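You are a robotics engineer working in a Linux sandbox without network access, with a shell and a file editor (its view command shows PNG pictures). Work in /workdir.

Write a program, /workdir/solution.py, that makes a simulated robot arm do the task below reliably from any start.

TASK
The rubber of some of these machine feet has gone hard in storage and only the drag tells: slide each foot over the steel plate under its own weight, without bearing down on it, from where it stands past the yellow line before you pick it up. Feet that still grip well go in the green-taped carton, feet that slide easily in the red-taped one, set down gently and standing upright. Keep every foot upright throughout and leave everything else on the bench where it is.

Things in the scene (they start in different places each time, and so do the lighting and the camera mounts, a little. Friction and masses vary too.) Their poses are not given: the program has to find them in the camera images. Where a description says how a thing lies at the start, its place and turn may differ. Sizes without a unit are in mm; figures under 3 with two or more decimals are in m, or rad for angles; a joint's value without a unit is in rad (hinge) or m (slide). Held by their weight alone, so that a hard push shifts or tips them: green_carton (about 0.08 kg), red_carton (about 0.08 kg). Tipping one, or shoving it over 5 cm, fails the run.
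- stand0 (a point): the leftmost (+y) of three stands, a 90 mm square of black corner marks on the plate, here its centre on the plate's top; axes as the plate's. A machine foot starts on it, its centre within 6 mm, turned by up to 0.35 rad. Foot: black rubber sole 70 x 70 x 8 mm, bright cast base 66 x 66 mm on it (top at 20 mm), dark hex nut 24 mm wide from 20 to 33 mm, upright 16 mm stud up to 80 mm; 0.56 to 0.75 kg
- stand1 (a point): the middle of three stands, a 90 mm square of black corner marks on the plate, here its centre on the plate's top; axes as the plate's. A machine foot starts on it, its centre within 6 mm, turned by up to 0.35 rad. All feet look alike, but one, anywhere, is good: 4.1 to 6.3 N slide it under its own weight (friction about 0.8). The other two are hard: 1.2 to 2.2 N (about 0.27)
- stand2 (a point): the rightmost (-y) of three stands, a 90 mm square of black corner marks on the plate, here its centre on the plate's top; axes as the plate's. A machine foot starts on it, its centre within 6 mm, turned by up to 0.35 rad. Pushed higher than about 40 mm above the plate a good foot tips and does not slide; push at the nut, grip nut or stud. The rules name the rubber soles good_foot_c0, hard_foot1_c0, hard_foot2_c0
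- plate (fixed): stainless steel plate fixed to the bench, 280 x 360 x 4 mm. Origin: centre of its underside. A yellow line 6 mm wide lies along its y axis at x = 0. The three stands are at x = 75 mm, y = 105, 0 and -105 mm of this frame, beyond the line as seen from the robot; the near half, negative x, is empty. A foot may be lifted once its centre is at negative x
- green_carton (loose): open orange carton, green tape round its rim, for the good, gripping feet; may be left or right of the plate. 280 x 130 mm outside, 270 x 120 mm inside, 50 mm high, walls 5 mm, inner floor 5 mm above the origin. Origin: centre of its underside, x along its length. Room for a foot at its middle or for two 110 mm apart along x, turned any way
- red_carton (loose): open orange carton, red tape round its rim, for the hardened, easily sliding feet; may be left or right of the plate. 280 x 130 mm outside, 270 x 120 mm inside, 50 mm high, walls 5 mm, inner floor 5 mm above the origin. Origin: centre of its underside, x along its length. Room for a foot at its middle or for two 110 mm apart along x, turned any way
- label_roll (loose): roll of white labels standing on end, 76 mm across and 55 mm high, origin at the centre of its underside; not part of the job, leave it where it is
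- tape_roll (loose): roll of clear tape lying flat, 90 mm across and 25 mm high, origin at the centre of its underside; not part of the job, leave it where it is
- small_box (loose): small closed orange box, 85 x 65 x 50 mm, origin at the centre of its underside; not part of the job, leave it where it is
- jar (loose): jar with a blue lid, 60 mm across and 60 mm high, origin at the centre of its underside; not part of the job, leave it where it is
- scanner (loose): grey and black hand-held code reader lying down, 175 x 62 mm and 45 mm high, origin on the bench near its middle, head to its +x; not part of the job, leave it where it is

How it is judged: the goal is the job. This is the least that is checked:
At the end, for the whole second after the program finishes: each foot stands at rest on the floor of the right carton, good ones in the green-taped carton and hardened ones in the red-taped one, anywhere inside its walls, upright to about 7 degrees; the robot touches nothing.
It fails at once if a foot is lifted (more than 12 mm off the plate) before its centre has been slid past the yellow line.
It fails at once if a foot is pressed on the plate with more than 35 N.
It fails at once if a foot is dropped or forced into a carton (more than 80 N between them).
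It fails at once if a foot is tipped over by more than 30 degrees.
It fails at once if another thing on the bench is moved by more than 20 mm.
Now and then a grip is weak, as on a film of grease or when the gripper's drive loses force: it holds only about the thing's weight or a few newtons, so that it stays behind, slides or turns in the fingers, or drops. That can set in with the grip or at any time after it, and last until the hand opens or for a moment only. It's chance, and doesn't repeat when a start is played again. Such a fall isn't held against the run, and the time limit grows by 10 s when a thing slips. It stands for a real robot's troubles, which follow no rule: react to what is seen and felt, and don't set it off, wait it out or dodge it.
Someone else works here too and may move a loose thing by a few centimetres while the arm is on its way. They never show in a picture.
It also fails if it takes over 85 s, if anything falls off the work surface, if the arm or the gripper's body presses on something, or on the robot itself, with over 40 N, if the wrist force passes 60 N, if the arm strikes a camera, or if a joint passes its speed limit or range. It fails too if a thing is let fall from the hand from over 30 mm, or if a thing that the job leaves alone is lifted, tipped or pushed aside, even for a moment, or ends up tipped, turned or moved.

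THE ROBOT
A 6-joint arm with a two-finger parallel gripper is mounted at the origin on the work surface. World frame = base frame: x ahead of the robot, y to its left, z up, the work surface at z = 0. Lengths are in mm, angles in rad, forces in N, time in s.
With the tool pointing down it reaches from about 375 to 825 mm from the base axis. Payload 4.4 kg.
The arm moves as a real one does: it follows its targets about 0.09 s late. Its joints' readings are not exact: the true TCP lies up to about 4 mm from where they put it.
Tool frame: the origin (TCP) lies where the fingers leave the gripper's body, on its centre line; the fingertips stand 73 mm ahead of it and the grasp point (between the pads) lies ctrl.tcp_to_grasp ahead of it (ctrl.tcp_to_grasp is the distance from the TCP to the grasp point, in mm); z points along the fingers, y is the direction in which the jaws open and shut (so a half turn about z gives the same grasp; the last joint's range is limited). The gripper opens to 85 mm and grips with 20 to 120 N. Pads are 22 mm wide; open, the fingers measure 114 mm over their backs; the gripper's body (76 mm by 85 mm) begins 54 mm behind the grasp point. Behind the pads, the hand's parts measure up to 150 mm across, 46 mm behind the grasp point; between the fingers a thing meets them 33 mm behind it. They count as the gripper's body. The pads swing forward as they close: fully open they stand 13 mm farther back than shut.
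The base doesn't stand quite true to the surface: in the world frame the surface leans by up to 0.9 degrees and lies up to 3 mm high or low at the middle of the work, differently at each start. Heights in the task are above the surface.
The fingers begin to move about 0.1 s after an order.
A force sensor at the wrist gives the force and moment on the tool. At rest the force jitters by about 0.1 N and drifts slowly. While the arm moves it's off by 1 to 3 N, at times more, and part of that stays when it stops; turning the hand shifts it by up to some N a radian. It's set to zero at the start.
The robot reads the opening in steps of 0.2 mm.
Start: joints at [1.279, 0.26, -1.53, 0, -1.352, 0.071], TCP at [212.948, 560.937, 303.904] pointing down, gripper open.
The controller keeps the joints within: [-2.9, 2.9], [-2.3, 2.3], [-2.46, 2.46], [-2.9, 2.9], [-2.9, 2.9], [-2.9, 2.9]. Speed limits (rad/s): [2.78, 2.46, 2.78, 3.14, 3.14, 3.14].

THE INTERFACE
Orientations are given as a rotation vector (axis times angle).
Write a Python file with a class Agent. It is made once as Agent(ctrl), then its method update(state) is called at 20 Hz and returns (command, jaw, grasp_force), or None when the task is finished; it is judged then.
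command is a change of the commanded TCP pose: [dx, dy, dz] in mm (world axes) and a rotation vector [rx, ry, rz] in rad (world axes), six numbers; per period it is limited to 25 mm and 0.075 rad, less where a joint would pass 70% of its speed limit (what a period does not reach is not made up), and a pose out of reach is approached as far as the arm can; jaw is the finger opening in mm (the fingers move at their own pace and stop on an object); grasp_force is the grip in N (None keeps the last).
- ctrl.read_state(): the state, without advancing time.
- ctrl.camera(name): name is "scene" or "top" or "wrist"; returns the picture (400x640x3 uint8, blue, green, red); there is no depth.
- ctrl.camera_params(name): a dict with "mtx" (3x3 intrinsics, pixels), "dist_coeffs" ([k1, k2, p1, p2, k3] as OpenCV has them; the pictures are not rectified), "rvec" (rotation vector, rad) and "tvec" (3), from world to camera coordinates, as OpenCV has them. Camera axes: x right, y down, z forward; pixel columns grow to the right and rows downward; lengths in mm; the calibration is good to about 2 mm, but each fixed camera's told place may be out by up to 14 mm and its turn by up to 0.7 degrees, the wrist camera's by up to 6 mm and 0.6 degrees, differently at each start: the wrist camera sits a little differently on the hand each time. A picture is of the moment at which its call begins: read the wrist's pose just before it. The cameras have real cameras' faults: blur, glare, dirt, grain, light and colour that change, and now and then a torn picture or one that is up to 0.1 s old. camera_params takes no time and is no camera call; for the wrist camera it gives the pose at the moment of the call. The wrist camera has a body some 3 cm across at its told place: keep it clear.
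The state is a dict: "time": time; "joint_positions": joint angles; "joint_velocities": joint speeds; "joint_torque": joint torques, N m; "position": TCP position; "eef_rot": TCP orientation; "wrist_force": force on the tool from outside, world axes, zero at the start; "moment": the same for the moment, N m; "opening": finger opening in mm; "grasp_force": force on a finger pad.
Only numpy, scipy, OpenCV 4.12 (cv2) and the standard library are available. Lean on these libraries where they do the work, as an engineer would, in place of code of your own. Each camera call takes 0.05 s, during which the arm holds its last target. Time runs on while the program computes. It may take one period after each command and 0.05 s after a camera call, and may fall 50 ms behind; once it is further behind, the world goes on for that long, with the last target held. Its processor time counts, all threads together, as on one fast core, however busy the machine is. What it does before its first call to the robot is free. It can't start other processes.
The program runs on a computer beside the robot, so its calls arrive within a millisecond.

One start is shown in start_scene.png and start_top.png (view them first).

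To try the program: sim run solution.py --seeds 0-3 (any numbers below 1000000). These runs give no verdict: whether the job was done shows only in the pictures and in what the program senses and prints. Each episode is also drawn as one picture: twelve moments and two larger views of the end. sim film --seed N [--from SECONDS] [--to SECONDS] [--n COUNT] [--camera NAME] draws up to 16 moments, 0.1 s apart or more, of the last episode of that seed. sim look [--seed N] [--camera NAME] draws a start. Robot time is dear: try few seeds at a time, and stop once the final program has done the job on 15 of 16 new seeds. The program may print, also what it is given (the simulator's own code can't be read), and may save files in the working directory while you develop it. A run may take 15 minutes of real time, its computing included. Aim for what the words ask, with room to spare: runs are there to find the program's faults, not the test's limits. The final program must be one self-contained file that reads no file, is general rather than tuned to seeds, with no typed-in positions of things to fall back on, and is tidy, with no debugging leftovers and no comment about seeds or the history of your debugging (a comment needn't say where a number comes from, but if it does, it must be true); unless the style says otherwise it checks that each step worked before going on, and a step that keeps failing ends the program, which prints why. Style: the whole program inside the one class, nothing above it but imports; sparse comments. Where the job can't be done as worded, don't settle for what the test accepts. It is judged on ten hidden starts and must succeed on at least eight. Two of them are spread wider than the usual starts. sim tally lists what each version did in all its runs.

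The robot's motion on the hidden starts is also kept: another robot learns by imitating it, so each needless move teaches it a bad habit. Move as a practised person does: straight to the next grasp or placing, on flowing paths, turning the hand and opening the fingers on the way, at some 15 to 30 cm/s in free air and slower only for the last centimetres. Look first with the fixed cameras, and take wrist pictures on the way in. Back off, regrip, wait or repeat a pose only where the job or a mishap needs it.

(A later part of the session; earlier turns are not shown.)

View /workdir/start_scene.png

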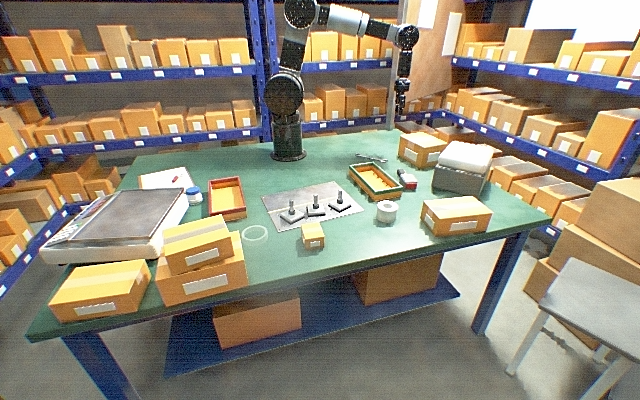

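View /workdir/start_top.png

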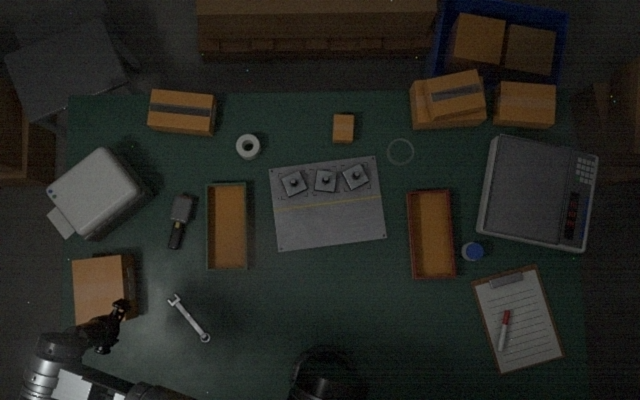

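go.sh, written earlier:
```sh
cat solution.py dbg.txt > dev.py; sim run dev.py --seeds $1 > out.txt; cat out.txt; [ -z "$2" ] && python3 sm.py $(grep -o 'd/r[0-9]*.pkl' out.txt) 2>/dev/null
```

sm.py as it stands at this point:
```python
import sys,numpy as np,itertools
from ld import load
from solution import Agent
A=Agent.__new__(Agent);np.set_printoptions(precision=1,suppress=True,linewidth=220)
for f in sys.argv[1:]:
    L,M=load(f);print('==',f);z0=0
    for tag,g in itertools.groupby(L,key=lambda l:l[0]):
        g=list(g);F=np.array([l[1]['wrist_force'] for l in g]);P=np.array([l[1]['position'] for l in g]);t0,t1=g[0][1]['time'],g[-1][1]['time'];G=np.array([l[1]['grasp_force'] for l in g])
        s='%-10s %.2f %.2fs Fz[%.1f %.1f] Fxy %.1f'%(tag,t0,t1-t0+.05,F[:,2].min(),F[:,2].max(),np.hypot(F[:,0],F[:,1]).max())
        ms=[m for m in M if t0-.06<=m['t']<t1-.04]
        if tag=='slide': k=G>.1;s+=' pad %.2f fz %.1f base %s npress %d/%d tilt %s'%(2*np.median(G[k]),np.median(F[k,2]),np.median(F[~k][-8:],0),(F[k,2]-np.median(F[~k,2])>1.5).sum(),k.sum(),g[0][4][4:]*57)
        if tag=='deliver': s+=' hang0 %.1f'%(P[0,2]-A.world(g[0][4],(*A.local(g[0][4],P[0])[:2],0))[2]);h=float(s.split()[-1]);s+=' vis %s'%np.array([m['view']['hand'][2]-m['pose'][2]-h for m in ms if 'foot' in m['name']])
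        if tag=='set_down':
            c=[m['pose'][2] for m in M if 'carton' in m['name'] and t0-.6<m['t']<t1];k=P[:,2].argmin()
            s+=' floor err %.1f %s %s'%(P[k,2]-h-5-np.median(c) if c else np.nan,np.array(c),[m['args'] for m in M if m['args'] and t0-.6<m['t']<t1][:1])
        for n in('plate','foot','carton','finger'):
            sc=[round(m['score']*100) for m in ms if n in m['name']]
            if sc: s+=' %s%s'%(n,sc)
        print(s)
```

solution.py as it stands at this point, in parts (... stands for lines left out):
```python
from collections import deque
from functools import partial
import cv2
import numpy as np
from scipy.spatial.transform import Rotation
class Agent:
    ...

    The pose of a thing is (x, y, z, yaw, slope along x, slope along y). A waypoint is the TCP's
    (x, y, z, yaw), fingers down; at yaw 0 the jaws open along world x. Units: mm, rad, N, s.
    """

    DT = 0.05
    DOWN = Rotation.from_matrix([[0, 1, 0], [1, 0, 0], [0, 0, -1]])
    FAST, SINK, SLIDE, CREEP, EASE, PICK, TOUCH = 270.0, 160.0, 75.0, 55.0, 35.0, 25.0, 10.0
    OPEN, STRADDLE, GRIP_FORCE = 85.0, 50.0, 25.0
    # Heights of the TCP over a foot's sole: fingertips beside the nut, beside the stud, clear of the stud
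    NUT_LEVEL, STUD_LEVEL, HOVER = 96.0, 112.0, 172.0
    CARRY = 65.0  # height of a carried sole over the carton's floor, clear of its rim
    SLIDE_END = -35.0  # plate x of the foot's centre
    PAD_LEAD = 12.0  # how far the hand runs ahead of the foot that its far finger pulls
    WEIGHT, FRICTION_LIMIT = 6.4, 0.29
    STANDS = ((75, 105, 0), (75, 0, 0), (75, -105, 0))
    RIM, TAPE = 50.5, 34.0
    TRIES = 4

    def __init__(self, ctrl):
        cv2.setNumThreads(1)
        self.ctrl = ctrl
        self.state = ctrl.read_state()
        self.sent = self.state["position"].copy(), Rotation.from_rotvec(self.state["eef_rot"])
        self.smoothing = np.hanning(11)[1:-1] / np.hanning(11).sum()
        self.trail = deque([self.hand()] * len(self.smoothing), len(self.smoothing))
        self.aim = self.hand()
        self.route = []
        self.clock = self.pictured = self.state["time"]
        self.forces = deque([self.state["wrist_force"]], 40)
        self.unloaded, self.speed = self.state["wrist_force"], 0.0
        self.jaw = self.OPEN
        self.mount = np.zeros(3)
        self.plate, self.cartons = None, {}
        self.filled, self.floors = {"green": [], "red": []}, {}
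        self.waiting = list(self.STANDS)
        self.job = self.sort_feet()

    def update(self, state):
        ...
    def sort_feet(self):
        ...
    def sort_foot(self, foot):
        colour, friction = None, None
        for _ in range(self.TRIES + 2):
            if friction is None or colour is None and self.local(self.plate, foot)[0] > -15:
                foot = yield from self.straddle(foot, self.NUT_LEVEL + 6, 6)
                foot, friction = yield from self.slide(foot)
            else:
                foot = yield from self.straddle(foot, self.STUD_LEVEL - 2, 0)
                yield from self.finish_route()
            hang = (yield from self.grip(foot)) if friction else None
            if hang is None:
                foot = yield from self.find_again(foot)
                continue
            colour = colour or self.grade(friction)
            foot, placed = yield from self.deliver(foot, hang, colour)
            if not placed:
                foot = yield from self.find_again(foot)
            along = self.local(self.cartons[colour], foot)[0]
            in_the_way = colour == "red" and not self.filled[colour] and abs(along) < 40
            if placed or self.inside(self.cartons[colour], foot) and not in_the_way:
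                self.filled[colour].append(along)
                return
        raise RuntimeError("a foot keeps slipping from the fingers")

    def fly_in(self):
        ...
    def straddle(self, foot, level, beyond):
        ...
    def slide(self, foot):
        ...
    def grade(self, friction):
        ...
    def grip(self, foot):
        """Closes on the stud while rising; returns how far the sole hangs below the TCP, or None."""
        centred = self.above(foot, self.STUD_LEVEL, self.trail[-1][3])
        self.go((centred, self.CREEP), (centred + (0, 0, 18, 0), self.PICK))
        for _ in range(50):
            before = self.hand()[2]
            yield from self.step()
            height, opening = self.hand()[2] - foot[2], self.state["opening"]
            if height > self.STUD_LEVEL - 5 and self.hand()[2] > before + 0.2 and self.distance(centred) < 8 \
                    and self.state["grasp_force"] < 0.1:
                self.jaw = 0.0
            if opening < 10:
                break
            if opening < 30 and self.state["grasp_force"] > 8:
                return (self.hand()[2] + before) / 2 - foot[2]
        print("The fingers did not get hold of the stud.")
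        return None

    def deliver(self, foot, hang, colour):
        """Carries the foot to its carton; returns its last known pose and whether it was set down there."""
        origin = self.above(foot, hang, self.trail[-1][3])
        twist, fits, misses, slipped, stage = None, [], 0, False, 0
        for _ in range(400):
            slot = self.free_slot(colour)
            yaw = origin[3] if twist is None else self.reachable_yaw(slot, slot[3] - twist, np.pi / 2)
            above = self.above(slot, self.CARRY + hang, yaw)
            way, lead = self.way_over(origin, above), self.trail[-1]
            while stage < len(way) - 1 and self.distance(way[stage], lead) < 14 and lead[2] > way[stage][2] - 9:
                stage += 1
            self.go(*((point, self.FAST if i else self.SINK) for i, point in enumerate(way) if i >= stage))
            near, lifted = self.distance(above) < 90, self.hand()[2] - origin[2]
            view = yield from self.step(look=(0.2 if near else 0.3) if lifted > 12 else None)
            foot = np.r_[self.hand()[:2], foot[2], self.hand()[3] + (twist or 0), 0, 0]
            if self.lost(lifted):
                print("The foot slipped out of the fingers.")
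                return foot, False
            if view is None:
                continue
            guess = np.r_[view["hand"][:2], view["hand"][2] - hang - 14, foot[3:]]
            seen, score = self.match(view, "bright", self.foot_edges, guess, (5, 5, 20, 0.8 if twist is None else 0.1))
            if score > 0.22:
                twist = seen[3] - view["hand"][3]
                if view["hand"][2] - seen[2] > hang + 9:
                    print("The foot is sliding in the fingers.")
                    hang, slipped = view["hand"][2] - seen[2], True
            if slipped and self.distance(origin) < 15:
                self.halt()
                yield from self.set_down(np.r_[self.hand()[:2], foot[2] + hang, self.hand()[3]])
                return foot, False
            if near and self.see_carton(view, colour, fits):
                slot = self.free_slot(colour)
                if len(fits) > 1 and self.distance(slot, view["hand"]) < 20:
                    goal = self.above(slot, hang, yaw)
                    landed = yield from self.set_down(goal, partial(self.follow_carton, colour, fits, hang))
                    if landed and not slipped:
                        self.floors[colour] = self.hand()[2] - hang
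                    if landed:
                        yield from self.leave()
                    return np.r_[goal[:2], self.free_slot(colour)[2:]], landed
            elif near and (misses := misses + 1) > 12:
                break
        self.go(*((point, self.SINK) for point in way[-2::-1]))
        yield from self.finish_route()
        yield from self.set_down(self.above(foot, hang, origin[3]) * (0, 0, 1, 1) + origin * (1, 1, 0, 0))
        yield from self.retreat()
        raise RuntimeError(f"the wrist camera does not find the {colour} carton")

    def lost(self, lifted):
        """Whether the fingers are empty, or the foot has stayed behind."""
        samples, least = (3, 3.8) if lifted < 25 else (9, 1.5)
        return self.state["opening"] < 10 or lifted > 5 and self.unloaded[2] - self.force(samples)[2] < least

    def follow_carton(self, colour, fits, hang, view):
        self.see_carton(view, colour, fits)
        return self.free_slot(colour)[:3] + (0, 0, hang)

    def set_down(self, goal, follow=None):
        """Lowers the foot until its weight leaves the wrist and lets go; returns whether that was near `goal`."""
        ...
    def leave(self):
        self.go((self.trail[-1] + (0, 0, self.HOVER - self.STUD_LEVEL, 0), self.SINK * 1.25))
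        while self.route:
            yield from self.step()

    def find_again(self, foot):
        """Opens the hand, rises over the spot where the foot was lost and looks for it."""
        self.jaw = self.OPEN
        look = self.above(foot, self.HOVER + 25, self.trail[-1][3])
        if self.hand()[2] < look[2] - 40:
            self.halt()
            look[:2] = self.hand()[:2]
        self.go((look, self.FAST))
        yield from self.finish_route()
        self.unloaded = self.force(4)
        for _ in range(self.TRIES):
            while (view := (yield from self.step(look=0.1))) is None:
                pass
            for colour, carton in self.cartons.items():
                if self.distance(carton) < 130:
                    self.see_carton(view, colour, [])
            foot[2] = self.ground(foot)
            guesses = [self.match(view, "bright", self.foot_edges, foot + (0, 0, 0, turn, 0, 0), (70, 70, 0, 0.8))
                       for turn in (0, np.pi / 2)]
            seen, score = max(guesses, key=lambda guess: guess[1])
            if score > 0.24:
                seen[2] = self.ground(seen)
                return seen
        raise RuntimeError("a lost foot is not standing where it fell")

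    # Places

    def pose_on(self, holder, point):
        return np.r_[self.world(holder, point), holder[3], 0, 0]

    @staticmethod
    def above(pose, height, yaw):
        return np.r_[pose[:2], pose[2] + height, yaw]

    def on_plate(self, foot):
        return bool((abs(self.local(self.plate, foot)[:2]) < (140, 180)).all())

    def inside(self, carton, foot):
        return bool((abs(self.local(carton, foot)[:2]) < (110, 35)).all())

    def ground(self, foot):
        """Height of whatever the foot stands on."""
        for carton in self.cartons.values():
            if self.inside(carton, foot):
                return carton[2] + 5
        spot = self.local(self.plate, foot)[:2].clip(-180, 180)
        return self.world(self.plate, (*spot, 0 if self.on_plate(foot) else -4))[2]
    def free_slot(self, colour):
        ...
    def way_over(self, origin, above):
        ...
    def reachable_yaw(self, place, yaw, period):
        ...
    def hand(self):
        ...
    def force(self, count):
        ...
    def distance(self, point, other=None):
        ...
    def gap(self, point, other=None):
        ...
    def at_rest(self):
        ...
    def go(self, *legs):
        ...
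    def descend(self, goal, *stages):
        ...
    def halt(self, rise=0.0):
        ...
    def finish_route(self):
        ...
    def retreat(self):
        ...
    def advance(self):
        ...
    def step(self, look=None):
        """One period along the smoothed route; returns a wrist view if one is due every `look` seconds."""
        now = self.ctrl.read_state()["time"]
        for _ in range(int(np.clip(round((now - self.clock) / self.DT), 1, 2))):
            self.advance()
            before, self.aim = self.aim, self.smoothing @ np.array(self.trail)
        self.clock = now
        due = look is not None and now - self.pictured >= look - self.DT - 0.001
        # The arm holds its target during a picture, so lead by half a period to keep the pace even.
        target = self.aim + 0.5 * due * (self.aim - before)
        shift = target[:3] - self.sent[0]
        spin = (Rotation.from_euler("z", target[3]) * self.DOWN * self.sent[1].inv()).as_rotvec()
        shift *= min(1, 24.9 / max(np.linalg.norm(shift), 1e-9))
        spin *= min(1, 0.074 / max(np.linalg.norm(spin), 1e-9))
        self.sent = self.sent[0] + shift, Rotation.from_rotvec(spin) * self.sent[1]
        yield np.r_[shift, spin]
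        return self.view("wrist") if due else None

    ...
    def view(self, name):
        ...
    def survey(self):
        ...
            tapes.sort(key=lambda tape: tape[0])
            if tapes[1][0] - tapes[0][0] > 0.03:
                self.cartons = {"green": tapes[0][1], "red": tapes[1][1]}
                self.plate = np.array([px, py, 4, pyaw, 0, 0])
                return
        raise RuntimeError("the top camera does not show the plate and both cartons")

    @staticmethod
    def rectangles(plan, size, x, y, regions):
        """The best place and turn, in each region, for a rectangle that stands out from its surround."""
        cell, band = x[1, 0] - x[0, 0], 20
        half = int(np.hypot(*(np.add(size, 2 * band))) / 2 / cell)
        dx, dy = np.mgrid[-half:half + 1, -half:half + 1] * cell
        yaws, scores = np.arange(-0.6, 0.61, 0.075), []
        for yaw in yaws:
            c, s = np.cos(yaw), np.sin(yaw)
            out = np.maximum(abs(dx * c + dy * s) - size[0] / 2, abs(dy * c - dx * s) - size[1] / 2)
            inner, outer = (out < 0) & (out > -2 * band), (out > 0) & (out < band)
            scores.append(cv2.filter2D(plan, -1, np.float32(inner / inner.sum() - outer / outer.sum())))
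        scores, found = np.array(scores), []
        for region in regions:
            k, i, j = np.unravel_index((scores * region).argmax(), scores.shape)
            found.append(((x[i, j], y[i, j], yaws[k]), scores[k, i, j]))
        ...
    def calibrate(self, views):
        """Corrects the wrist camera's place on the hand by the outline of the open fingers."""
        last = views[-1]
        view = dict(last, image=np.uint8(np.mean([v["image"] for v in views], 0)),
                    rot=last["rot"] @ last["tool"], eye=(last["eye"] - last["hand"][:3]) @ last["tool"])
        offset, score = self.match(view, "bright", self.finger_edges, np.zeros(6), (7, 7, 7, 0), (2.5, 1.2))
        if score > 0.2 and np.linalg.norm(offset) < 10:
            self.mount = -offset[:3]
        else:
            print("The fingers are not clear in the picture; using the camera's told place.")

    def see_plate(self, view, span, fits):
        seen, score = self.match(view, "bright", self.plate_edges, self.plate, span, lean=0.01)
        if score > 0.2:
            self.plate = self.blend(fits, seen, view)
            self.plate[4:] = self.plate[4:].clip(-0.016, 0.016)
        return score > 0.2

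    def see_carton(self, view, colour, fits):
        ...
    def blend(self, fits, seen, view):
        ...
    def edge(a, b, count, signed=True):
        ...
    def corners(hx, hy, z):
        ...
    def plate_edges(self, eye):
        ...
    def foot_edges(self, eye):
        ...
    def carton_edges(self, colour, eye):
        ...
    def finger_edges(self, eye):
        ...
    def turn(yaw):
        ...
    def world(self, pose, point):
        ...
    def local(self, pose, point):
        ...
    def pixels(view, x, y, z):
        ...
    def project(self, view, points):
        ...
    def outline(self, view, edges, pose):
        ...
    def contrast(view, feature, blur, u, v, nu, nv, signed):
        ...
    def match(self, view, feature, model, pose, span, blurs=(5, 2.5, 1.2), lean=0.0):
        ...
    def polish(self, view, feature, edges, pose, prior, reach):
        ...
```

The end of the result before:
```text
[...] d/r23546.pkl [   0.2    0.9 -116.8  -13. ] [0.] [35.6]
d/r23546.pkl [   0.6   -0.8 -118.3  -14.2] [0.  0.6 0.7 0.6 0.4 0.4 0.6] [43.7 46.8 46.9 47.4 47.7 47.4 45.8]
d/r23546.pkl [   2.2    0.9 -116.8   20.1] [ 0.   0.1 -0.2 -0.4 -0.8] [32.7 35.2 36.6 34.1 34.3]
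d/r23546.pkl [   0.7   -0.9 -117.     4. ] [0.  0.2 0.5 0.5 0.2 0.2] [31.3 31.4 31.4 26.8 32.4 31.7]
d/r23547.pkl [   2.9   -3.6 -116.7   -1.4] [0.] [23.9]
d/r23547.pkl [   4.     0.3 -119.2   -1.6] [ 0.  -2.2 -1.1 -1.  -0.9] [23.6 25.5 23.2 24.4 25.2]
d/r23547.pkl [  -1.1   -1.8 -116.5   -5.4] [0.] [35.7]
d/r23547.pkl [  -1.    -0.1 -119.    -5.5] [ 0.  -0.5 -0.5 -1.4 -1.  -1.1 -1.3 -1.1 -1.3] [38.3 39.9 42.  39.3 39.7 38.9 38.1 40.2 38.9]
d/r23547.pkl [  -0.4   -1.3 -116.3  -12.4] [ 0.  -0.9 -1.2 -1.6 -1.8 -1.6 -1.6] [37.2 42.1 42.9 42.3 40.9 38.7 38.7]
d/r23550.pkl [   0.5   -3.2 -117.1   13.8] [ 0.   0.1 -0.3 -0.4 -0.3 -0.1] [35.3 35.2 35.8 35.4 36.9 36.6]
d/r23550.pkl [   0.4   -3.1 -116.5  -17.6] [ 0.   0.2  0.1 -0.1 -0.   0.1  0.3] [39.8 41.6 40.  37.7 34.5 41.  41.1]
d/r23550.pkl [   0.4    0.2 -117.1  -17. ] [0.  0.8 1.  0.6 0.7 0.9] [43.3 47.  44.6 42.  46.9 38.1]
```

```bash
cd /workdir; python3 - <<'E'
s=open('solution.py').read()
def between(a,b,new):
    global s
    i=s.index(a);j=s.index(b,i);s=s[:i]+new+s[j:]
def rep(a,b):
    global s
    assert s.count(a)==1,a
    s=s.replace(a,b)
between('    FAST, SINK','    def __init__','''    FAST, SINK, SLIDE, CREEP, EASE, TOUCH = 270.0, 160.0, 75.0, 55.0, 35.0, 12.0
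    OPEN, STRADDLE, GRIP_FORCE = 85.0, 50.0, 25.0
    # Heights of the TCP over a foot's sole: fingertips beside the nut, beside the stud, clear of the stud
    NUT_LEVEL, STUD_LEVEL, HOVER = 96.0, 107.0, 172.0
    CARRY = 66.0  # height of a carried sole over the carton's floor, clear of its rim
    LEAN = 0.04  # a foot that lands edge first gives way in the fingers, which softens the contact
    SLIDE_END = -35.0  # plate x of the foot's centre
    PAD_LEAD = 14.0  # how far the hand runs ahead of the foot that its far finger pulls
    WEIGHT, FRICTION_LIMIT = 6.4, 0.28
    STANDS = ((75, 105, 0), (75, 0, 0), (75, -105, 0))
    TRIES = 4

''')
s=s.replace("self.RIM","50.5").replace("self.TAPE","34")
rep("        self.jaw = self.OPEN\n        self.mount","        self.jaw, self.lean, self.leaning = self.OPEN, 0.0, False\n        self.mount")
rep("self.STUD_LEVEL - 2, 0)","self.STUD_LEVEL, 0)")
between('        self.go((centred, self.CREEP)','            if opening < 10:','''        self.go((centred, self.EASE), (centred + (0, 0, 22, 0), self.EASE * 0.9))
        for _ in range(50):
            before = self.hand()[2]
            yield from self.step()
            height, opening = self.hand()[2] - foot[2], self.state["opening"]
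            if height > self.STUD_LEVEL - 1.5 and self.hand()[2] > before + 0.2 and self.distance(centred) < 8:
                self.jaw = 0.0
''')
between('    def deliver(','    def lost(','''    def deliver(self, foot, hang, colour):
        """Carries the foot to its carton; returns its last known pose and whether it was set down there."""
        start, origin = foot, self.above(foot, hang, self.trail[-1][3])
        held = np.array([0, 0, -hang, 0, 0, 0])
        fits, misses, stage, measured, slipped = [], 0, 0, False, False
        for _ in range(400):
            slot = self.free_slot(colour)
            yaw = self.reachable_yaw(slot, slot[3] - held[3], np.pi / 2) if measured else origin[3]
            above = self.holding(slot, held, yaw) + (0, 0, self.CARRY, 0)
            way, lead = self.way_over(origin, above), self.trail[-1]
            while stage < len(way) - 1 and self.distance(way[stage], lead) < 14 and lead[2] > way[stage][2] - 9:
                stage += 1
            self.go(*((point, self.FAST if i else self.SINK) for i, point in enumerate(way) if i >= stage))
            near, lifted = self.distance(above) < 90, self.hand()[2] - origin[2]
            self.leaning |= bool(lifted > 25)
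            view = yield from self.step(look=(0.2 if near else 0.3) if lifted > 1.5 else None)
            foot = np.r_[self.hand()[:2], start[2], self.hand()[3] + held[3], 0, 0]
            if self.lost(lifted):
                print("The foot slipped out of the fingers.")
                return foot, False
            if view is None:
                continue
            if not measured:
                held, measured = self.see_held(view, held, (1, 8, 0, 0.8))
            else:
                seen, clear = self.see_held(view, held - (0, 0, 15, 0, 0, 0), (0, 0, 20, 0.05))
                if clear and seen[2] < held[2] - 5:
                    print("The foot is sliding in the fingers.")
                    held, slipped = seen, True
            if slipped and self.distance(origin) < 15:
                self.halt()
                self.leaning = True
                yield from self.set_down(self.holding(foot, held, self.hand()[3]))
                return foot, False
            if near and self.see_carton(view, colour, fits):
                goal = self.holding(self.free_slot(colour), held, yaw)
                if len(fits) > 1 and self.distance(goal, view["hand"]) < 18:
                    landed = yield from self.set_down(goal, partial(self.follow_carton, colour, fits, held, yaw))
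                    foot = self.free_slot(colour)
                    if landed:
                        if not slipped:
                            self.floors[colour] = self.hand()[2] + held[2]
                        yield from self.leave()
                    return foot, landed
            elif near and (misses := misses + 1) > 12:
                break
        self.go(*((point, self.SINK) for point in way[-2::-1]))
        yield from self.finish_route()
        yield from self.set_down(self.holding(start, held, origin[3]))
        yield from self.retreat()
        raise RuntimeError(f"the wrist camera does not find the {colour} carton")

''')
between('    def follow_carton','    def leave','''    def follow_carton(self, colour, fits, held, yaw, view):
        self.see_carton(view, colour, fits)
        return self.holding(self.free_slot(colour), held, yaw)

    def set_down(self, goal, follow=None):
        """Lowers the foot until its weight leaves the wrist and lets go; returns whether that was near `goal`."""
        for _ in range(200):
            height, lead = self.hand()[2] - goal[2], self.trail[-1]
            if self.distance(goal, lead) > 10:
                self.go((np.r_[goal[:2], lead[2], goal[3]], self.FAST))
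            else:
                self.descend(goal, (26, self.SINK), (8, self.CREEP), (-35, self.TOUCH))
            view = yield from self.step(look=0.2 if follow and height > 50 else None)
            if view is not None:
                goal = follow(view)
            if self.state["opening"] < 10:
                print("The foot slipped out of the fingers.")
                height = np.inf
                break
            carried = min(self.force(16)[2], self.unloaded[2] - 4.5)
            relief = self.force(1)[2] - carried
            if relief > (4 if height < 16 else 7):
                self.halt(0.5)
                if relief < 10:
                    yield from self.step()
                if self.force(1)[2] - carried > 3:
                    break
        else:
            raise RuntimeError("the foot does not touch down")
        self.halt(1.5)
        self.jaw = self.STRADDLE
        for _ in range(20):
            yield from self.step()
            if self.state["opening"] > 20:
                self.leaning = False
                return height < 15
        raise RuntimeError("the fingers do not open")

''')
rep("self.HOVER - self.STUD_LEVEL, 0), self.SINK * 1.25","self.HOVER - self.STUD_LEVEL - 5, 0), self.SINK * 1.25")
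rep('''        self.jaw = self.OPEN
        look =''','''        self.jaw, self.leaning = self.STRADDLE, False
        look =''')
rep('''        self.go((look, self.FAST))
        yield from self.finish_route()
''','''        self.go((look, self.FAST))
        while self.route:
            yield from self.step()
        self.jaw = self.OPEN
        yield from self.finish_route()
''')
rep('''    def on_plate(''','''    def holding(self, place, held, yaw):
        """The waypoint at which the leaning hand has the held foot at `place`."""
        sole = Rotation.from_euler("ZX", (yaw, self.LEAN)).apply(held[:3])
        return np.r_[place[:3] - sole, yaw]

    def on_plate(''')
rep('''        spin = (Rotation.from_euler("z", target[3]) *''','''        self.lean += np.clip(self.leaning * self.LEAN - self.lean, -0.004, 0.004)
        spin = (Rotation.from_euler("ZX", (target[3], self.lean)) *''')
between('        last = views[-1]','        offset, score','''        view = self.from_hand(views[-1], views[-1]["tool"])
        view["image"] = np.uint8(np.mean([v["image"] for v in views], 0))
''')
rep('''    def see_plate(''','''    @staticmethod
    def from_hand(view, axes):
        return dict(view, rot=view["rot"] @ axes, eye=(view["eye"] - view["hand"][:3]) @ axes)

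    def see_held(self, view, held, span):
        """The pose of the held foot relative to the TCP, and whether it was clearly seen."""
        view = self.from_hand(view, view["tool"] @ self.DOWN.as_matrix().T)
        seen, score = self.match(view, "bright", self.foot_edges, held, span)
        return (seen, True) if score > 0.2 else (held, False)

    def see_plate(''')
open('solution.py','w').write(s)
s=open('sm.py').read()
s=s.replace("m['view']['hand'][2]-m['pose'][2]-h","-m['pose'][2]-h")
open('sm.py','w').write(s)
E
bash go.sh 4,6-8
```

```text
seed 4: ran (30.4 s)
  peaks (forces smoothed over 0.04 s; joint_speed as a share of its limit): {'wrist_N': 16.95, 'joint_speed': 0.37}
  printed:
    d/r5110.pkl
    Friction 0.62: to the green carton.
    Friction 0.19: to the red carton.
    Friction 0.12: to the red carton.
    Done: all three feet are sorted.
    mount [-0.9 -0.3 -4.8]
seed 6: ran (31.7 s)
  peaks (forces smoothed over 0.04 s; joint_speed as a share of its limit): {'wrist_N': 10.76, 'joint_speed': 0.25}
  printed:
    d/r5116.pkl
    Friction 0.43: to the green carton.
    Friction 0.17: to the red carton.
    Friction 0.12: to the red carton.
    Done: all three feet are sorted.
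    mount [ 0.2 -2.2  3.7]
seed 7: ran (29.75 s)
  peaks (forces smoothed over 0.04 s; joint_speed as a share of its limit): {'wrist_N': 17.81, 'joint_speed': 0.3}
  printed:
    d/r5113.pkl
    Friction 0.13: to the red carton.
    Friction 0.19: to the red carton.
    Friction 0.51: to the green carton.
    Done: all three feet are sorted.
    mount [0.2 1.4 0.7]
seed 8: ran (30.45 s)
  peaks (forces smoothed over 0.04 s; joint_speed as a share of its limit): {'wrist_N': 46.72, 'joint_speed': 0.31}; upsets: ['red_carton was moved 16 mm at 1.8 s']
  printed:
    d/r5114.pkl
    Friction 0.44: to the green carton.
    Friction 0.15: to the red carton.
    Friction 0.14: to the red carton.
    Done: all three feet are sorted.
    mount [1.7 2.1 0.3]
seed 4 drawn, picture: /workdir/pics/film_17_4.png
seed 6 drawn, picture: /workdir/pics/film_17_6.png
seed 7 drawn, picture: /workdir/pics/film_17_7.png
seed 8 drawn, picture: /workdir/pics/film_17_8.png
4 run
== d/r5110.pkl
fly_in     0.00 1.95s Fz[-1.6 0.9] Fxy 2.1 finger[64]
straddle   1.95 1.00s Fz[-0.5 1.6] Fxy 1.6 plate[42, 43, 46] foot[50, 44, 42, 40]
slide      2.95 2.10s Fz[-3.4 0.4] Fxy 3.2 pad 2.32 fz -2.7 base [ 0.5  0.1 -0. ] npress 0/25 tilt [-0.9  0.6]
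grip       5.05 1.00s Fz[-2.8 10.1] Fxy 11.5
deliver    6.05 1.40s Fz[-9.1 -5.7] Fxy 5.3 hang0 112.6 vis [ -0.8  -0.5 -12.9  -1.8  -1.9] foot[28, 26, 21, 27, 30] carton[36]
set_down   7.45 1.55s Fz[-9.1 21.1] Fxy 6.5 floor err 1.8 [11.7  0.6  0.5 -2.4] [('green',)] foot[30] carton[43, 47, 44]
leave      9.00 0.30s Fz[-0.9 0.7] Fxy 1.1
straddle   9.30 2.10s Fz[-1.1 1.7] Fxy 1.7 plate[35, 41] foot[40, 44, 44, 40]
slide      11.40 2.15s Fz[-2.7 0.2] Fxy 6.1 pad 0.99 fz -1.0 base [ 0.3 -0.4  0.1] npress 0/27 tilt [-0.9  0.6]
grip       13.55 1.00s Fz[-1.1 0.2] Fxy 1.4
deliver    14.55 2.60s Fz[-8.7 -5.7] Fxy 6.9 hang0 113.0 vis [-0.9 -1.1 -0.7 -0.5 -0.4 -0.1 -0.5 -0.5 -0.6] foot[35, 36, 37, 38, 37, 34, 32, 32, 34] carton[28, 41]
set_down   17.15 1.85s Fz[-8.2 4.6] Fxy 1.5 floor err -1.1 [4.1 1.1 5.6 5.4 1.3] [('red',)] foot[33] carton[39, 40, 41]
leave      19.00 0.30s Fz[-0.9 0.5] Fxy 0.6
straddle   19.30 2.10s Fz[-1.2 1.8] Fxy 2.3 plate[53, 44] foot[33, 38, 44, 41]
slide      21.40 2.10s Fz[-1.2 0.4] Fxy 1.8 pad 0.69 fz -0.7 base [ 0.5  0.  -0. ] npress 0/23 tilt [-0.8  0.5]
grip       23.50 1.00s Fz[-3.2 2.2] Fxy 3.3
deliver    24.50 1.80s Fz[-9.3 -4.9] Fxy 2.5 hang0 113.0 vis [-0.9 -2.5 -3.4 -3.4 -3.9 -4. ] foot[35, 40, 41, 42, 42, 40] carton[25]
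set_down   26.30 1.75s Fz[-7.5 15.1] Fxy 3.0 floor err 0.0 [-0.9 -0.5  5.9  6.2] [('red',)] foot[39] carton[38, 31, 28]
leave      28.05 0.30s Fz[-0.7 0.4] Fxy 0.9
finish_route 28.35 0.75s Fz[-1.0 1.6] Fxy 1.2
sort_feet  29.10 0.05s Fz[0.0 0.0] Fxy 0.6
== d/r5116.pkl
fly_in     0.00 2.75s Fz[-1.1 1.5] Fxy 1.9 finger[41]
straddle   2.75 1.00s Fz[-0.8 1.1] Fxy 1.8 plate[31, 42, 46] foot[36, 36, 34, 32]
slide      3.75 2.05s Fz[-2.4 0.1] Fxy 3.3 pad 1.93 fz -1.9 base [-0.1  0.3 -0.1] npress 0/25 tilt [-0.6  0.3]
grip       5.80 0.90s Fz[-2.2 2.4] Fxy 5.6
deliver    6.70 2.05s Fz[-7.4 1.9] Fxy 3.4 hang0 109.5 vis [-0.1 -0.6 -0.5 -0.8 -0.7 -0.5 -0.4] foot[24, 23, 24, 24, 22, 23, 21] carton[33]
set_down   8.75 1.65s Fz[-7.4 13.5] Fxy 4.4 floor err 1.3 [11.9  1.1  1.7  2.4] [('green',)] foot[21] carton[32, 39, 40]
leave      10.40 0.30s Fz[-0.5 0.5] Fxy 1.0
straddle   10.70 1.95s Fz[-1.3 1.8] Fxy 2.1 plate[40, 44] foot[38, 37, 37, 35]
slide      12.65 2.15s Fz[-1.5 0.4] Fxy 1.5 pad 0.97 fz -0.8 base [-0.3 -0.1 -0.3] npress 0/24 tilt [-0.8  0.1]
grip       14.80 0.90s Fz[-1.0 1.0] Fxy 1.0
deliver    15.70 2.45s Fz[-7.8 7.1] Fxy 4.4 hang0 109.5 vis [ -0.   -0.1  -0.   -0.  -11.9 -11.3 -12.1 -11.4] foot[25, 23, 22, 21, 13, 15, 14, 19] carton[23]
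set_down   18.15 1.45s Fz[-7.9 10.5] Fxy 4.0 floor err 6.4 [-5.   7.1  2.  -5.9] [('red',)] foot[18] carton[29, 28, 27]
leave      19.60 0.30s Fz[-0.9 0.9] Fxy 0.9
straddle   19.90 2.60s Fz[-1.2 1.7] Fxy 2.4 plate[30, 32] foot[41, 41, 42, 41]
slide      22.50 2.10s Fz[-1.2 0.3] Fxy 4.0 pad 0.67 fz -0.6 base [-0.4  0.1  0.1] npress 0/26 tilt [-0.8  0.2]
grip       24.60 0.90s Fz[-0.8 1.0] Fxy 1.1
deliver    25.50 2.25s Fz[-7.7 6.7] Fxy 3.3 hang0 109.4 vis [-0.   0.1  0.1 -0.5 -0.7 -0.6 -0.4 -0.5] foot[30, 31, 32, 25, 23, 26, 26, 27] carton[23, 26]
set_down   27.75 1.85s Fz[-6.3 7.1] Fxy 1.5 floor err -0.3 [-9.7  9.7  5.5  4.   1.7] [('red',)] foot[26] carton[33, 29, 30]
leave      29.60 0.30s Fz[-0.7 0.4] Fxy 0.7
finish_route 29.90 0.50s Fz[-1.9 1.6] Fxy 1.4
sort_feet  30.40 0.05s Fz[0.1 0.1] Fxy 0.7
== d/r5113.pkl
fly_in     0.00 2.35s Fz[-1.2 1.0] Fxy 2.1 finger[49]
straddle   2.35 1.00s Fz[-0.6 1.3] Fxy 1.5 plate[32, 30, 35] foot[37, 41, 40, 36]
slide      3.35 2.05s Fz[-1.3 0.2] Fxy 2.4 pad 0.72 fz -0.9 base [-0.2  0.  -0. ] npress 0/25 tilt [-0.4  0.9]
grip       5.40 1.00s Fz[-3.2 0.9] Fxy 2.2
deliver    6.40 2.20s Fz[-7.5 -4.0] Fxy 2.8 hang0 112.7 vis [-0.9 -0.9 -1.2 -1.1 -1.  -1.4 -1.2 -1.8] foot[31, 31, 32, 31, 31, 32, 29, 20] carton[27, 36]
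set_down   8.60 1.50s Fz[-7.4 18.3] Fxy 3.7 floor err -0.1 [  2.9  -2.1  -6.8  -3.8 -11.2] [('red',)] foot[26] carton[42, 41, 40]
leave      10.10 0.30s Fz[-1.4 0.6] Fxy 0.6
straddle   10.40 2.30s Fz[-1.2 1.4] Fxy 2.4 plate[33, 36, 39, 39] foot[37, 42, 40, 40, 40]
slide      12.70 2.05s Fz[-2.0 0.4] Fxy 3.4 pad 0.96 fz -1.4 base [-0.   0.  -0.1] npress 0/25 tilt [0.1 0.9]
grip       14.75 0.95s Fz[-2.7 2.6] Fxy 12.3
deliver    15.70 1.35s Fz[-7.7 -4.7] Fxy 3.1 hang0 111.0 vis [-0.6 -0.  -0.5 -0.5 -0.7] foot[29, 30, 33, 30, 28] carton[26, 31]
set_down   17.05 1.65s Fz[-7.9 10.4] Fxy 2.8 floor err 3.2 [ 5.4 -9.3 -6.  -5.8 -5.2] [('red',)] foot[27] carton[42, 42, 42]
leave      18.70 0.30s Fz[-0.4 0.5] Fxy 0.7
straddle   19.00 2.00s Fz[-1.8 1.6] Fxy 1.7 plate[25, 28] foot[35, 46, 44, 42]
slide      21.00 2.10s Fz[-2.9 6.3] Fxy 6.1 pad 2.19 fz -2.2 base [ 0.   0.2 -0.1] npress 2/26 tilt [0.1 0.8]
grip       23.10 0.95s Fz[-3.2 6.4] Fxy 14.2
deliver    24.05 2.05s Fz[-8.4 -5.3] Fxy 3.1 hang0 111.2 vis [-0.6 -0.5 -0.4 -0.7 -1.6 -1.2 -1.1] foot[38, 39, 40, 39, 31, 34, 35] carton[35]
set_down   26.10 1.55s Fz[-8.0 21.5] Fxy 7.6 floor err 2.5 [3.9 4.4 4.3 3.8] [('green',)] foot[34] carton[38, 42, 40]
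leave      27.65 0.30s Fz[-0.7 0.6] Fxy 0.6
finish_route 27.95 0.50s Fz[-1.8 1.4] Fxy 1.5
sort_feet  28.45 0.05s Fz[0.2 0.2] Fxy 0.6
== d/r5114.pkl
fly_in     0.00 2.40s Fz[-1.2 0.5] Fxy 2.0 finger[47]
straddle   2.40 1.00s Fz[-1.3 1.5] Fxy 1.9 plate[45, 47, 50] foot[50, 47, 46, 42]
slide      3.40 2.05s Fz[-2.5 5.3] Fxy 5.6 pad 1.95 fz -2.0 base [ 0.6 -0.1 -0.1] npress 1/24 tilt [-0.5  0. ]
grip       5.45 0.95s Fz[-2.4 0.4] Fxy 3.3
deliver    6.40 2.10s Fz[-13.7 -4.7] Fxy 6.2 hang0 110.7 vis [-0.5 -0.9 -1.1 -1.2  1.   0.4  0.7] foot[42, 40, 42, 39, 35, 31, 27] carton[30]
set_down   8.50 1.30s Fz[-7.3 50.1] Fxy 9.3 floor err 5.8 [1.  1.1 0.9 0.7] [('green',)] foot[26] carton[32, 44, 40]
leave      9.80 0.30s Fz[-1.0 2.1] Fxy 2.3
straddle   10.10 2.00s Fz[-1.1 1.5] Fxy 2.0 plate[41, 48] foot[41, 47, 41, 35]
slide      12.10 2.15s Fz[-1.2 1.1] Fxy 3.3 pad 0.88 fz -0.8 base [ 0.8  0.  -0.1] npress 0/25 tilt [-0.7 -0.1]
grip       14.25 0.95s Fz[-1.4 0.8] Fxy 4.3
deliver    15.20 2.30s Fz[-8.3 -4.7] Fxy 4.8 hang0 110.4 vis [-0.3 -0.1  0.1  0.5 -0.   0.1 -0.  -0.6] foot[32, 32, 32, 29, 33, 30, 29, 33] carton[28]
set_down   17.50 1.60s Fz[-7.1 13.7] Fxy 4.3 floor err 0.8 [  6.5   1.8   1.3 -20.3] [('red',)] foot[33] carton[32, 32, 31]
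leave      19.10 0.30s Fz[-0.4 0.7] Fxy 0.6
straddle   19.40 2.45s Fz[-1.1 1.7] Fxy 2.6 plate[35, 42] foot[43, 43, 42, 39]
slide      21.85 2.05s Fz[-1.4 0.4] Fxy 2.2 pad 0.80 fz -0.9 base [ 0.8  0.1 -0.2] npress 0/23 tilt [-0.7  0.1]
grip       23.90 0.95s Fz[-0.9 0.3] Fxy 1.3
deliver    24.85 1.90s Fz[-9.9 -5.9] Fxy 4.1 hang0 110.5 vis [-0.5 -0.6 -0.5  1.6  2.   1.7  1.5] foot[38, 39, 41, 37, 34, 33, 34] carton[30, 37]
set_down   26.75 1.60s Fz[-8.2 14.1] Fxy 3.1 floor err 2.4 [-1.1  6.2  2.5  2.8  2.5] [('red',)] foot[35] carton[39, 36, 34]
leave      28.35 0.30s Fz[-0.8 0.6] Fxy 0.7
finish_route 28.65 0.50s Fz[-1.2 1.3] Fxy 1.6
sort_feet  29.15 0.05s Fz[0.2 0.2] Fxy 0.4
```

```bash
cd /workdir; python3 an.py d/r5114.pkl 8.3 9.8 1| cut -c1-110; cp a.png b.png; python3 an.py d/r5114.pkl 6.1 6.7 1| cut -c1-110; python3 an.py d/r5113.pkl 23.1 24.2 1| cut -c1-110;  python3 an.py d/r5116.pkl 15.7 19 0
```

View /workdir/b.png

View /workdir/a.png

```text
deliver   8.30 [-130.7  -250.7   184.4     0.31] e[11.  45.9  7.3] F[ 1.9  0.9 -5.6] o15.2 g28.0
     >> 8.30 carton_edges ('green',) [ 407.99 -345.07    1.02    0.08    0.      0.  ] s=0.30 cpu=31
     >> 8.30 foot_edges () [   0.09   -1.34 -111.41   -0.23    0.      0.  ] s=0.27 cpu=11
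deliver   8.40 [-137.8  -277.9   184.7     0.31] e[ 6.1 25.9  7.5] F[ 1.  -1.9 -6. ] o15.2 g28.0
deliver   8.45 [-140.3  -287.9   184.3     0.32] e[ 3.9 20.5  7. ] F[ 0.4  0.  -6.5] o15.2 g28.0
set_down  8.50 [-142.6  -297.1   184.      0.32] e[-0.1 14.   7.3] F[-0.2 -0.5 -7. ] o15.2 g28.0
     >> 8.50 carton_edges ('green',) [ 408.32 -345.64    1.13    0.08    0.      0.  ] s=0.32 cpu=39
     >> 8.50 foot_edges () [   0.09   -1.34 -111.21   -0.26    0.      0.  ] s=0.26 cpu=11
set_down  8.60 [-143.9  -310.9   183.6     0.32] e[-1.6 -0.   8.5] F[ 0.2 -2.3 -4.9] o15.2 g28.0
set_down  8.65 [-143.1  -313.3   182.6     0.33] e[-1.2 -2.5 10.7] F[ 1.4 -0.9 -5.6] o15.2 g28.0
set_down  8.70 [-142.8  -313.5   180.9     0.33] e[-1.1 -2.7 19.9] F[ 1.8 -0.8 -5.4] o15.2 g28.0
     >> 8.70 carton_edges ('green',) [ 408.63 -345.56    0.87    0.07    0.      0.  ] s=0.44 cpu=29
set_down  8.80 [-142.1  -312.1   176.3     0.33] e[-0.7 -1.1 22.2] F[-0.8  1.9 -5.6] o15.2 g28.0
set_down  8.85 [-139.6  -313.2   173.5     0.33] e[ 1.8 -2.1 26.1] F[ 1.4  0.  -5.1] o15.2 g28.0
set_down  8.90 [-137.5  -314.4   168.6     0.33] e[ 3.8 -3.  32. ] F[ 2.4 -0.1 -4.5] o15.2 g28.1
     >> 8.90 carton_edges ('green',) [ 408.59 -345.66    0.7     0.07    0.      0.  ] s=0.40 cpu=31
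set_down  9.00 [-138.4  -313.1   152.3     0.33] e[ 2.7 -1.8 19.6] F[ 1.  -0.2 -6.1] o15.2 g28.0
set_down  9.05 [-140.1  -311.6   143.9     0.33] e[ 0.9 -0.4 14.4] F[ 0.6  0.6 -6.3] o15.2 g28.0
set_down  9.10 [-141.2  -310.7   136.2     0.33] e[-0.3  0.5  9.5] F[ 0.6 -0.5 -6.7] o15.2 g28.0
set_down  9.15 [-142.1  -309.9   130.2     0.33] e[-1.2  1.2  5.8] F[ 0.5  0.1 -7. ] o15.2 g28.0
set_down  9.20 [-142.5  -309.6   125.9     0.33] e[-1.6  1.5  3.7] F[ 0.2  0.2 -7.3] o15.2 g28.0
set_down  9.25 [-142.3  -309.8   123.2     0.33] e[-1.4  1.4  2.7] F[ 0.1  0.7 -7. ] o15.2 g28.0
set_down  9.30 [-141.8  -310.2   121.7     0.33] e[-0.9  1.   2.5] F[ 0.8  0.4 -6.4] o15.2 g28.0
set_down  9.35 [-141.2  -310.7   121.      0.33] e[-0.2  0.5  2.8] F[ 0.9  0.3 -6.3] o15.2 g28.0
set_down  9.40 [-140.7  -311.1   120.7     0.33] e[0.3 0.2 3.2] F[ 1.3 -0.1 -6. ] o15.2 g28.0
set_down  9.45 [-140.4  -311.3   120.5     0.33] e[ 0.6 -0.1  3.6] F[ 0.6  0.  -6.1] o15.2 g28.0
set_down  9.50 [-140.2  -311.5   120.2     0.33] e[ 0.8 -0.2  3.9] F[ 0.5  0.3 -6. ] o15.2 g28.0
set_down  9.55 [-140.2  -311.5   119.7     0.33] e[ 0.8 -0.2  4. ] F[ 0.5  0.4 -6.1] o15.2 g28.0
set_down  9.60 [-140.2  -311.5   119.1     0.33] e[ 0.8 -0.2  4. ] F[ 1.   0.2 -5.9] o15.2 g28.0
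set_down  9.65 [-140.3  -311.4   118.3     0.33] e[ 0.  -0.  -1.5] F[0.8 3.1 9.3] o15.2 g29.6
set_down  9.70 [-140.3  -311.4   118.      0.33] e[ 0.   0.  -1.9] F[ 4.   8.4 48.8] o15.2 g33.6
set_down  9.75 [-140.3  -311.4   118.      0.33] e[ 0.   0.  -1.9] F[ 3.4  8.5 50.1] o15.2 g33.7
leave     9.80 [-140.3  -311.2   117.8     0.33] e[-0.   0.2 -2.2] F[ 2.1 -0.8  2.1] o21.1 g0.0
grip      6.10 [-37.6  104.7  107.5    0.05] e[-2.3  1.8 -2.3] F[ 0.5 -0.2  0.4] o50.1 g0.0
grip      6.15 [-36.   104.9  108.1    0.05] e[-1.   2.1 -3.2] F[ 1.  -0.2 -0.1] o50.1 g0.0
grip      6.20 [-35.3  105.1  108.6    0.05] e[-0.4  2.3 -4.1] F[ 0.8  0.2 -0.1] o44.2 g0.0
grip      6.25 [-35.2  104.9  109.3    0.05] e[-0.3  2.1 -5. ] F[0.9 0.1 0.3] o36.7 g0.0
grip      6.30 [-35.8  104.5  109.6    0.05] e[-0.9  1.7 -6.3] F[0.7 0.3 0.1] o29.3 g0.0
grip      6.35 [-36.   104.   110.     0.05] e[-1.1  1.2 -7.4] F[ 2.5  1.2 -2.1] o21.7 g0.8
deliver   6.40 [-36.9  103.5  111.     0.05] e[-2.   0.7 -8.1] F[-6.2  0.1 -6.2] o15.2 g29.1
deliver   6.45 [-37.4  103.2  112.6    0.05] e[-2.4  0.3 -8.7] F[-0.1  0.1 -7.1] o15.2 g28.6
deliver   6.50 [-37.4  103.   114.6    0.05] e[ -2.4   0.1 -13.8] F[ 0.8 -0.3 -6.6] o15.2 g28.6
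     >> 6.50 foot_edges () [   0.09   -1.34 -110.19   -0.24    0.      0.  ] s=0.42 cpu=10
deliver   6.60 [-36.6  102.9  120.5    0.05] e[ -1.6   0.  -13.4] F[ 1.1  0.  -6.3] o15.2 g28.6
deliver   6.65 [-36.3  102.9  124.1    0.05] e[ -1.2   0.3 -16.2] F[ 0.6  0.  -6.5] o15.2 g28.6
deliver   6.70 [-36.4  102.8  128.8    0.05] e[ -1.1   1.4 -18.3] F[ 0.7  0.1 -7.5] o15.2 g28.6
grip      23.10 [-30.1   -1.1  101.3   -0.07] e[ 9.3 -0.6 -0.1] F[ 1.9  0.  -2.5] o50.1 g1.1
grip      23.15 [-33.8   -1.1  101.6   -0.07] e[ 8.6 -0.6  0. ] F[ 1.9  0.4 -2.4] o50.1 g1.1
grip      23.20 [-37.3   -1.1  101.9   -0.07] e[ 7.3 -0.5  0.1] F[ 2.3  0.4 -2.3] o50.1 g1.1
grip      23.25 [-40.6   -1.1  102.3   -0.07] e[ 5.2 -0.3  0.2] F[ 1.8 -0.1 -2. ] o50.1 g1.0
grip      23.30 [-43.4   -1.1  102.7   -0.07] e[ 2.6 -0.2  0.2] F[ 1.4 -0.3 -2.6] o50.1 g1.0
grip      23.35 [-45.3   -1.1  103.1   -0.07] e[0.  0.  0.2] F[ 1.5 -0.4 -2.3] o50.1 g1.0
grip      23.40 [-46.    -1.   103.8   -0.07] e[-2.   0.2  0.2] F[ 1.  -0.1 -2.4] o50.1 g1.0
grip      23.45 [-45.9   -1.   104.3   -0.07] e[-3.4  0.3  0.1] F[-0.1  0.1  0.3] o50.1 g0.0
grip      23.50 [-45.9   -1.   104.1   -0.07] e[-5.1  0.4 -0.6] F[-0.3 -0.  -0.2] o50.1 g0.0
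grip      23.55 [-45.7   -1.   103.9   -0.07] e[-6.4  0.5 -1.5] F[-1.   0.2 -0.4] o50.1 g0.0
grip      23.60 [-44.3   -1.   104.1   -0.07] e[-6.4  0.6 -2.1] F[-0.6  0.1 -0.1] o50.1 g0.0
grip      23.65 [-42.2   -0.9  104.7   -0.07] e[-5.4  0.6 -2.4] F[-0.4 -0.4  0. ] o50.1 g0.0
grip      23.70 [-40.    -0.8  105.6   -0.07] e[-4.1  0.6 -2.6] F[-0.3  0.  -0.1] o50.1 g0.0
grip      23.75 [-37.8   -0.7  106.5   -0.07] e[-2.4  0.5 -3. ] F[0.3 0.2 0.1] o50.1 g0.0
grip      23.80 [-36.2   -0.7  107.2   -0.07] e[-1.   0.5 -3.7] F[ 0.1  0.1 -0.3] o50.1 g0.0
grip      23.85 [-35.4   -0.6  108.    -0.07] e[-0.3  0.5 -4.4] F[ 0.   0.  -0.5] o44.2 g0.0
grip      23.90 [-35.3   -0.6  108.8   -0.07] e[-0.2  0.5 -5.2] F[ 0.   0.1 -0.6] o36.7 g0.0
grip      23.95 [-35.7   -0.5  109.2   -0.07] e[-0.7  0.7 -6.3] F[14.1 -1.8  6.4] o29.3 g6.9
grip      24.00 [-36.1   -0.4  110.    -0.07] e[-1.1  0.8 -7.2] F[ 3.7  0.  -3.2] o21.7 g1.5
deliver   24.05 [-36.9   -0.4  111.2   -0.07] e[-1.9  0.8 -7.6] F[ 2.1 -0.2 -8.4] o15.2 g27.7
deliver   24.10 [-37.3   -0.4  112.9   -0.07] e[-2.3  0.8 -8. ] F[-0.4  0.1 -7. ] o15.2 g27.6
deliver   24.15 [-37.3   -0.4  115.1   -0.07] e[ -2.3   0.8 -13. ] F[-0.4  0.  -7.1] o15.2 g27.6
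     >> 24.15 foot_edges () [  -0.58    0.68 -110.63   -0.26    0.      0.  ] s=0.38 cpu=11
     >> 15.85 foot_edges () [   0.21    1.47 -109.46    0.23    0.      0.  ] s=0.25 cpu=10
     >> 16.15 foot_edges () [   0.21    1.47 -109.41    0.24    0.      0.  ] s=0.23 cpu=9
     >> 16.45 foot_edges () [   0.21    1.47 -109.49    0.23    0.      0.  ] s=0.22 cpu=7
     >> 16.75 foot_edges () [   0.21    1.47 -109.46    0.23    0.      0.  ] s=0.21 cpu=8
     >> 17.05 foot_edges () [  0.21   1.47 -97.56   0.25   0.     0.  ] s=0.13 cpu=7
     >> 17.35 foot_edges () [  0.21   1.47 -98.23   0.24   0.     0.  ] s=0.15 cpu=11
     >> 17.65 foot_edges () [  0.21   1.47 -97.41   0.24   0.     0.  ] s=0.14 cpu=7
     >> 17.95 carton_edges ('red',) [522.42 325.96  -4.98   0.06   0.     0.  ] s=0.23 cpu=34
     >> 17.95 foot_edges () [  0.21   1.47 -98.1    0.34   0.     0.  ] s=0.19 cpu=9
     >> 18.15 carton_edges ('red',) [526.82 331.03   7.11   0.05   0.     0.  ] s=0.29 cpu=43
     >> 18.15 foot_edges () [  0.21   1.47 -97.32   0.33   0.     0.  ] s=0.18 cpu=11
     >> 18.35 carton_edges ('red',) [524.86 329.12   1.97   0.05   0.     0.  ] s=0.28 cpu=49
     >> 18.55 carton_edges ('red',) [525.94 328.99  -5.95   0.05   0.     0.  ] s=0.27 cpu=56
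```

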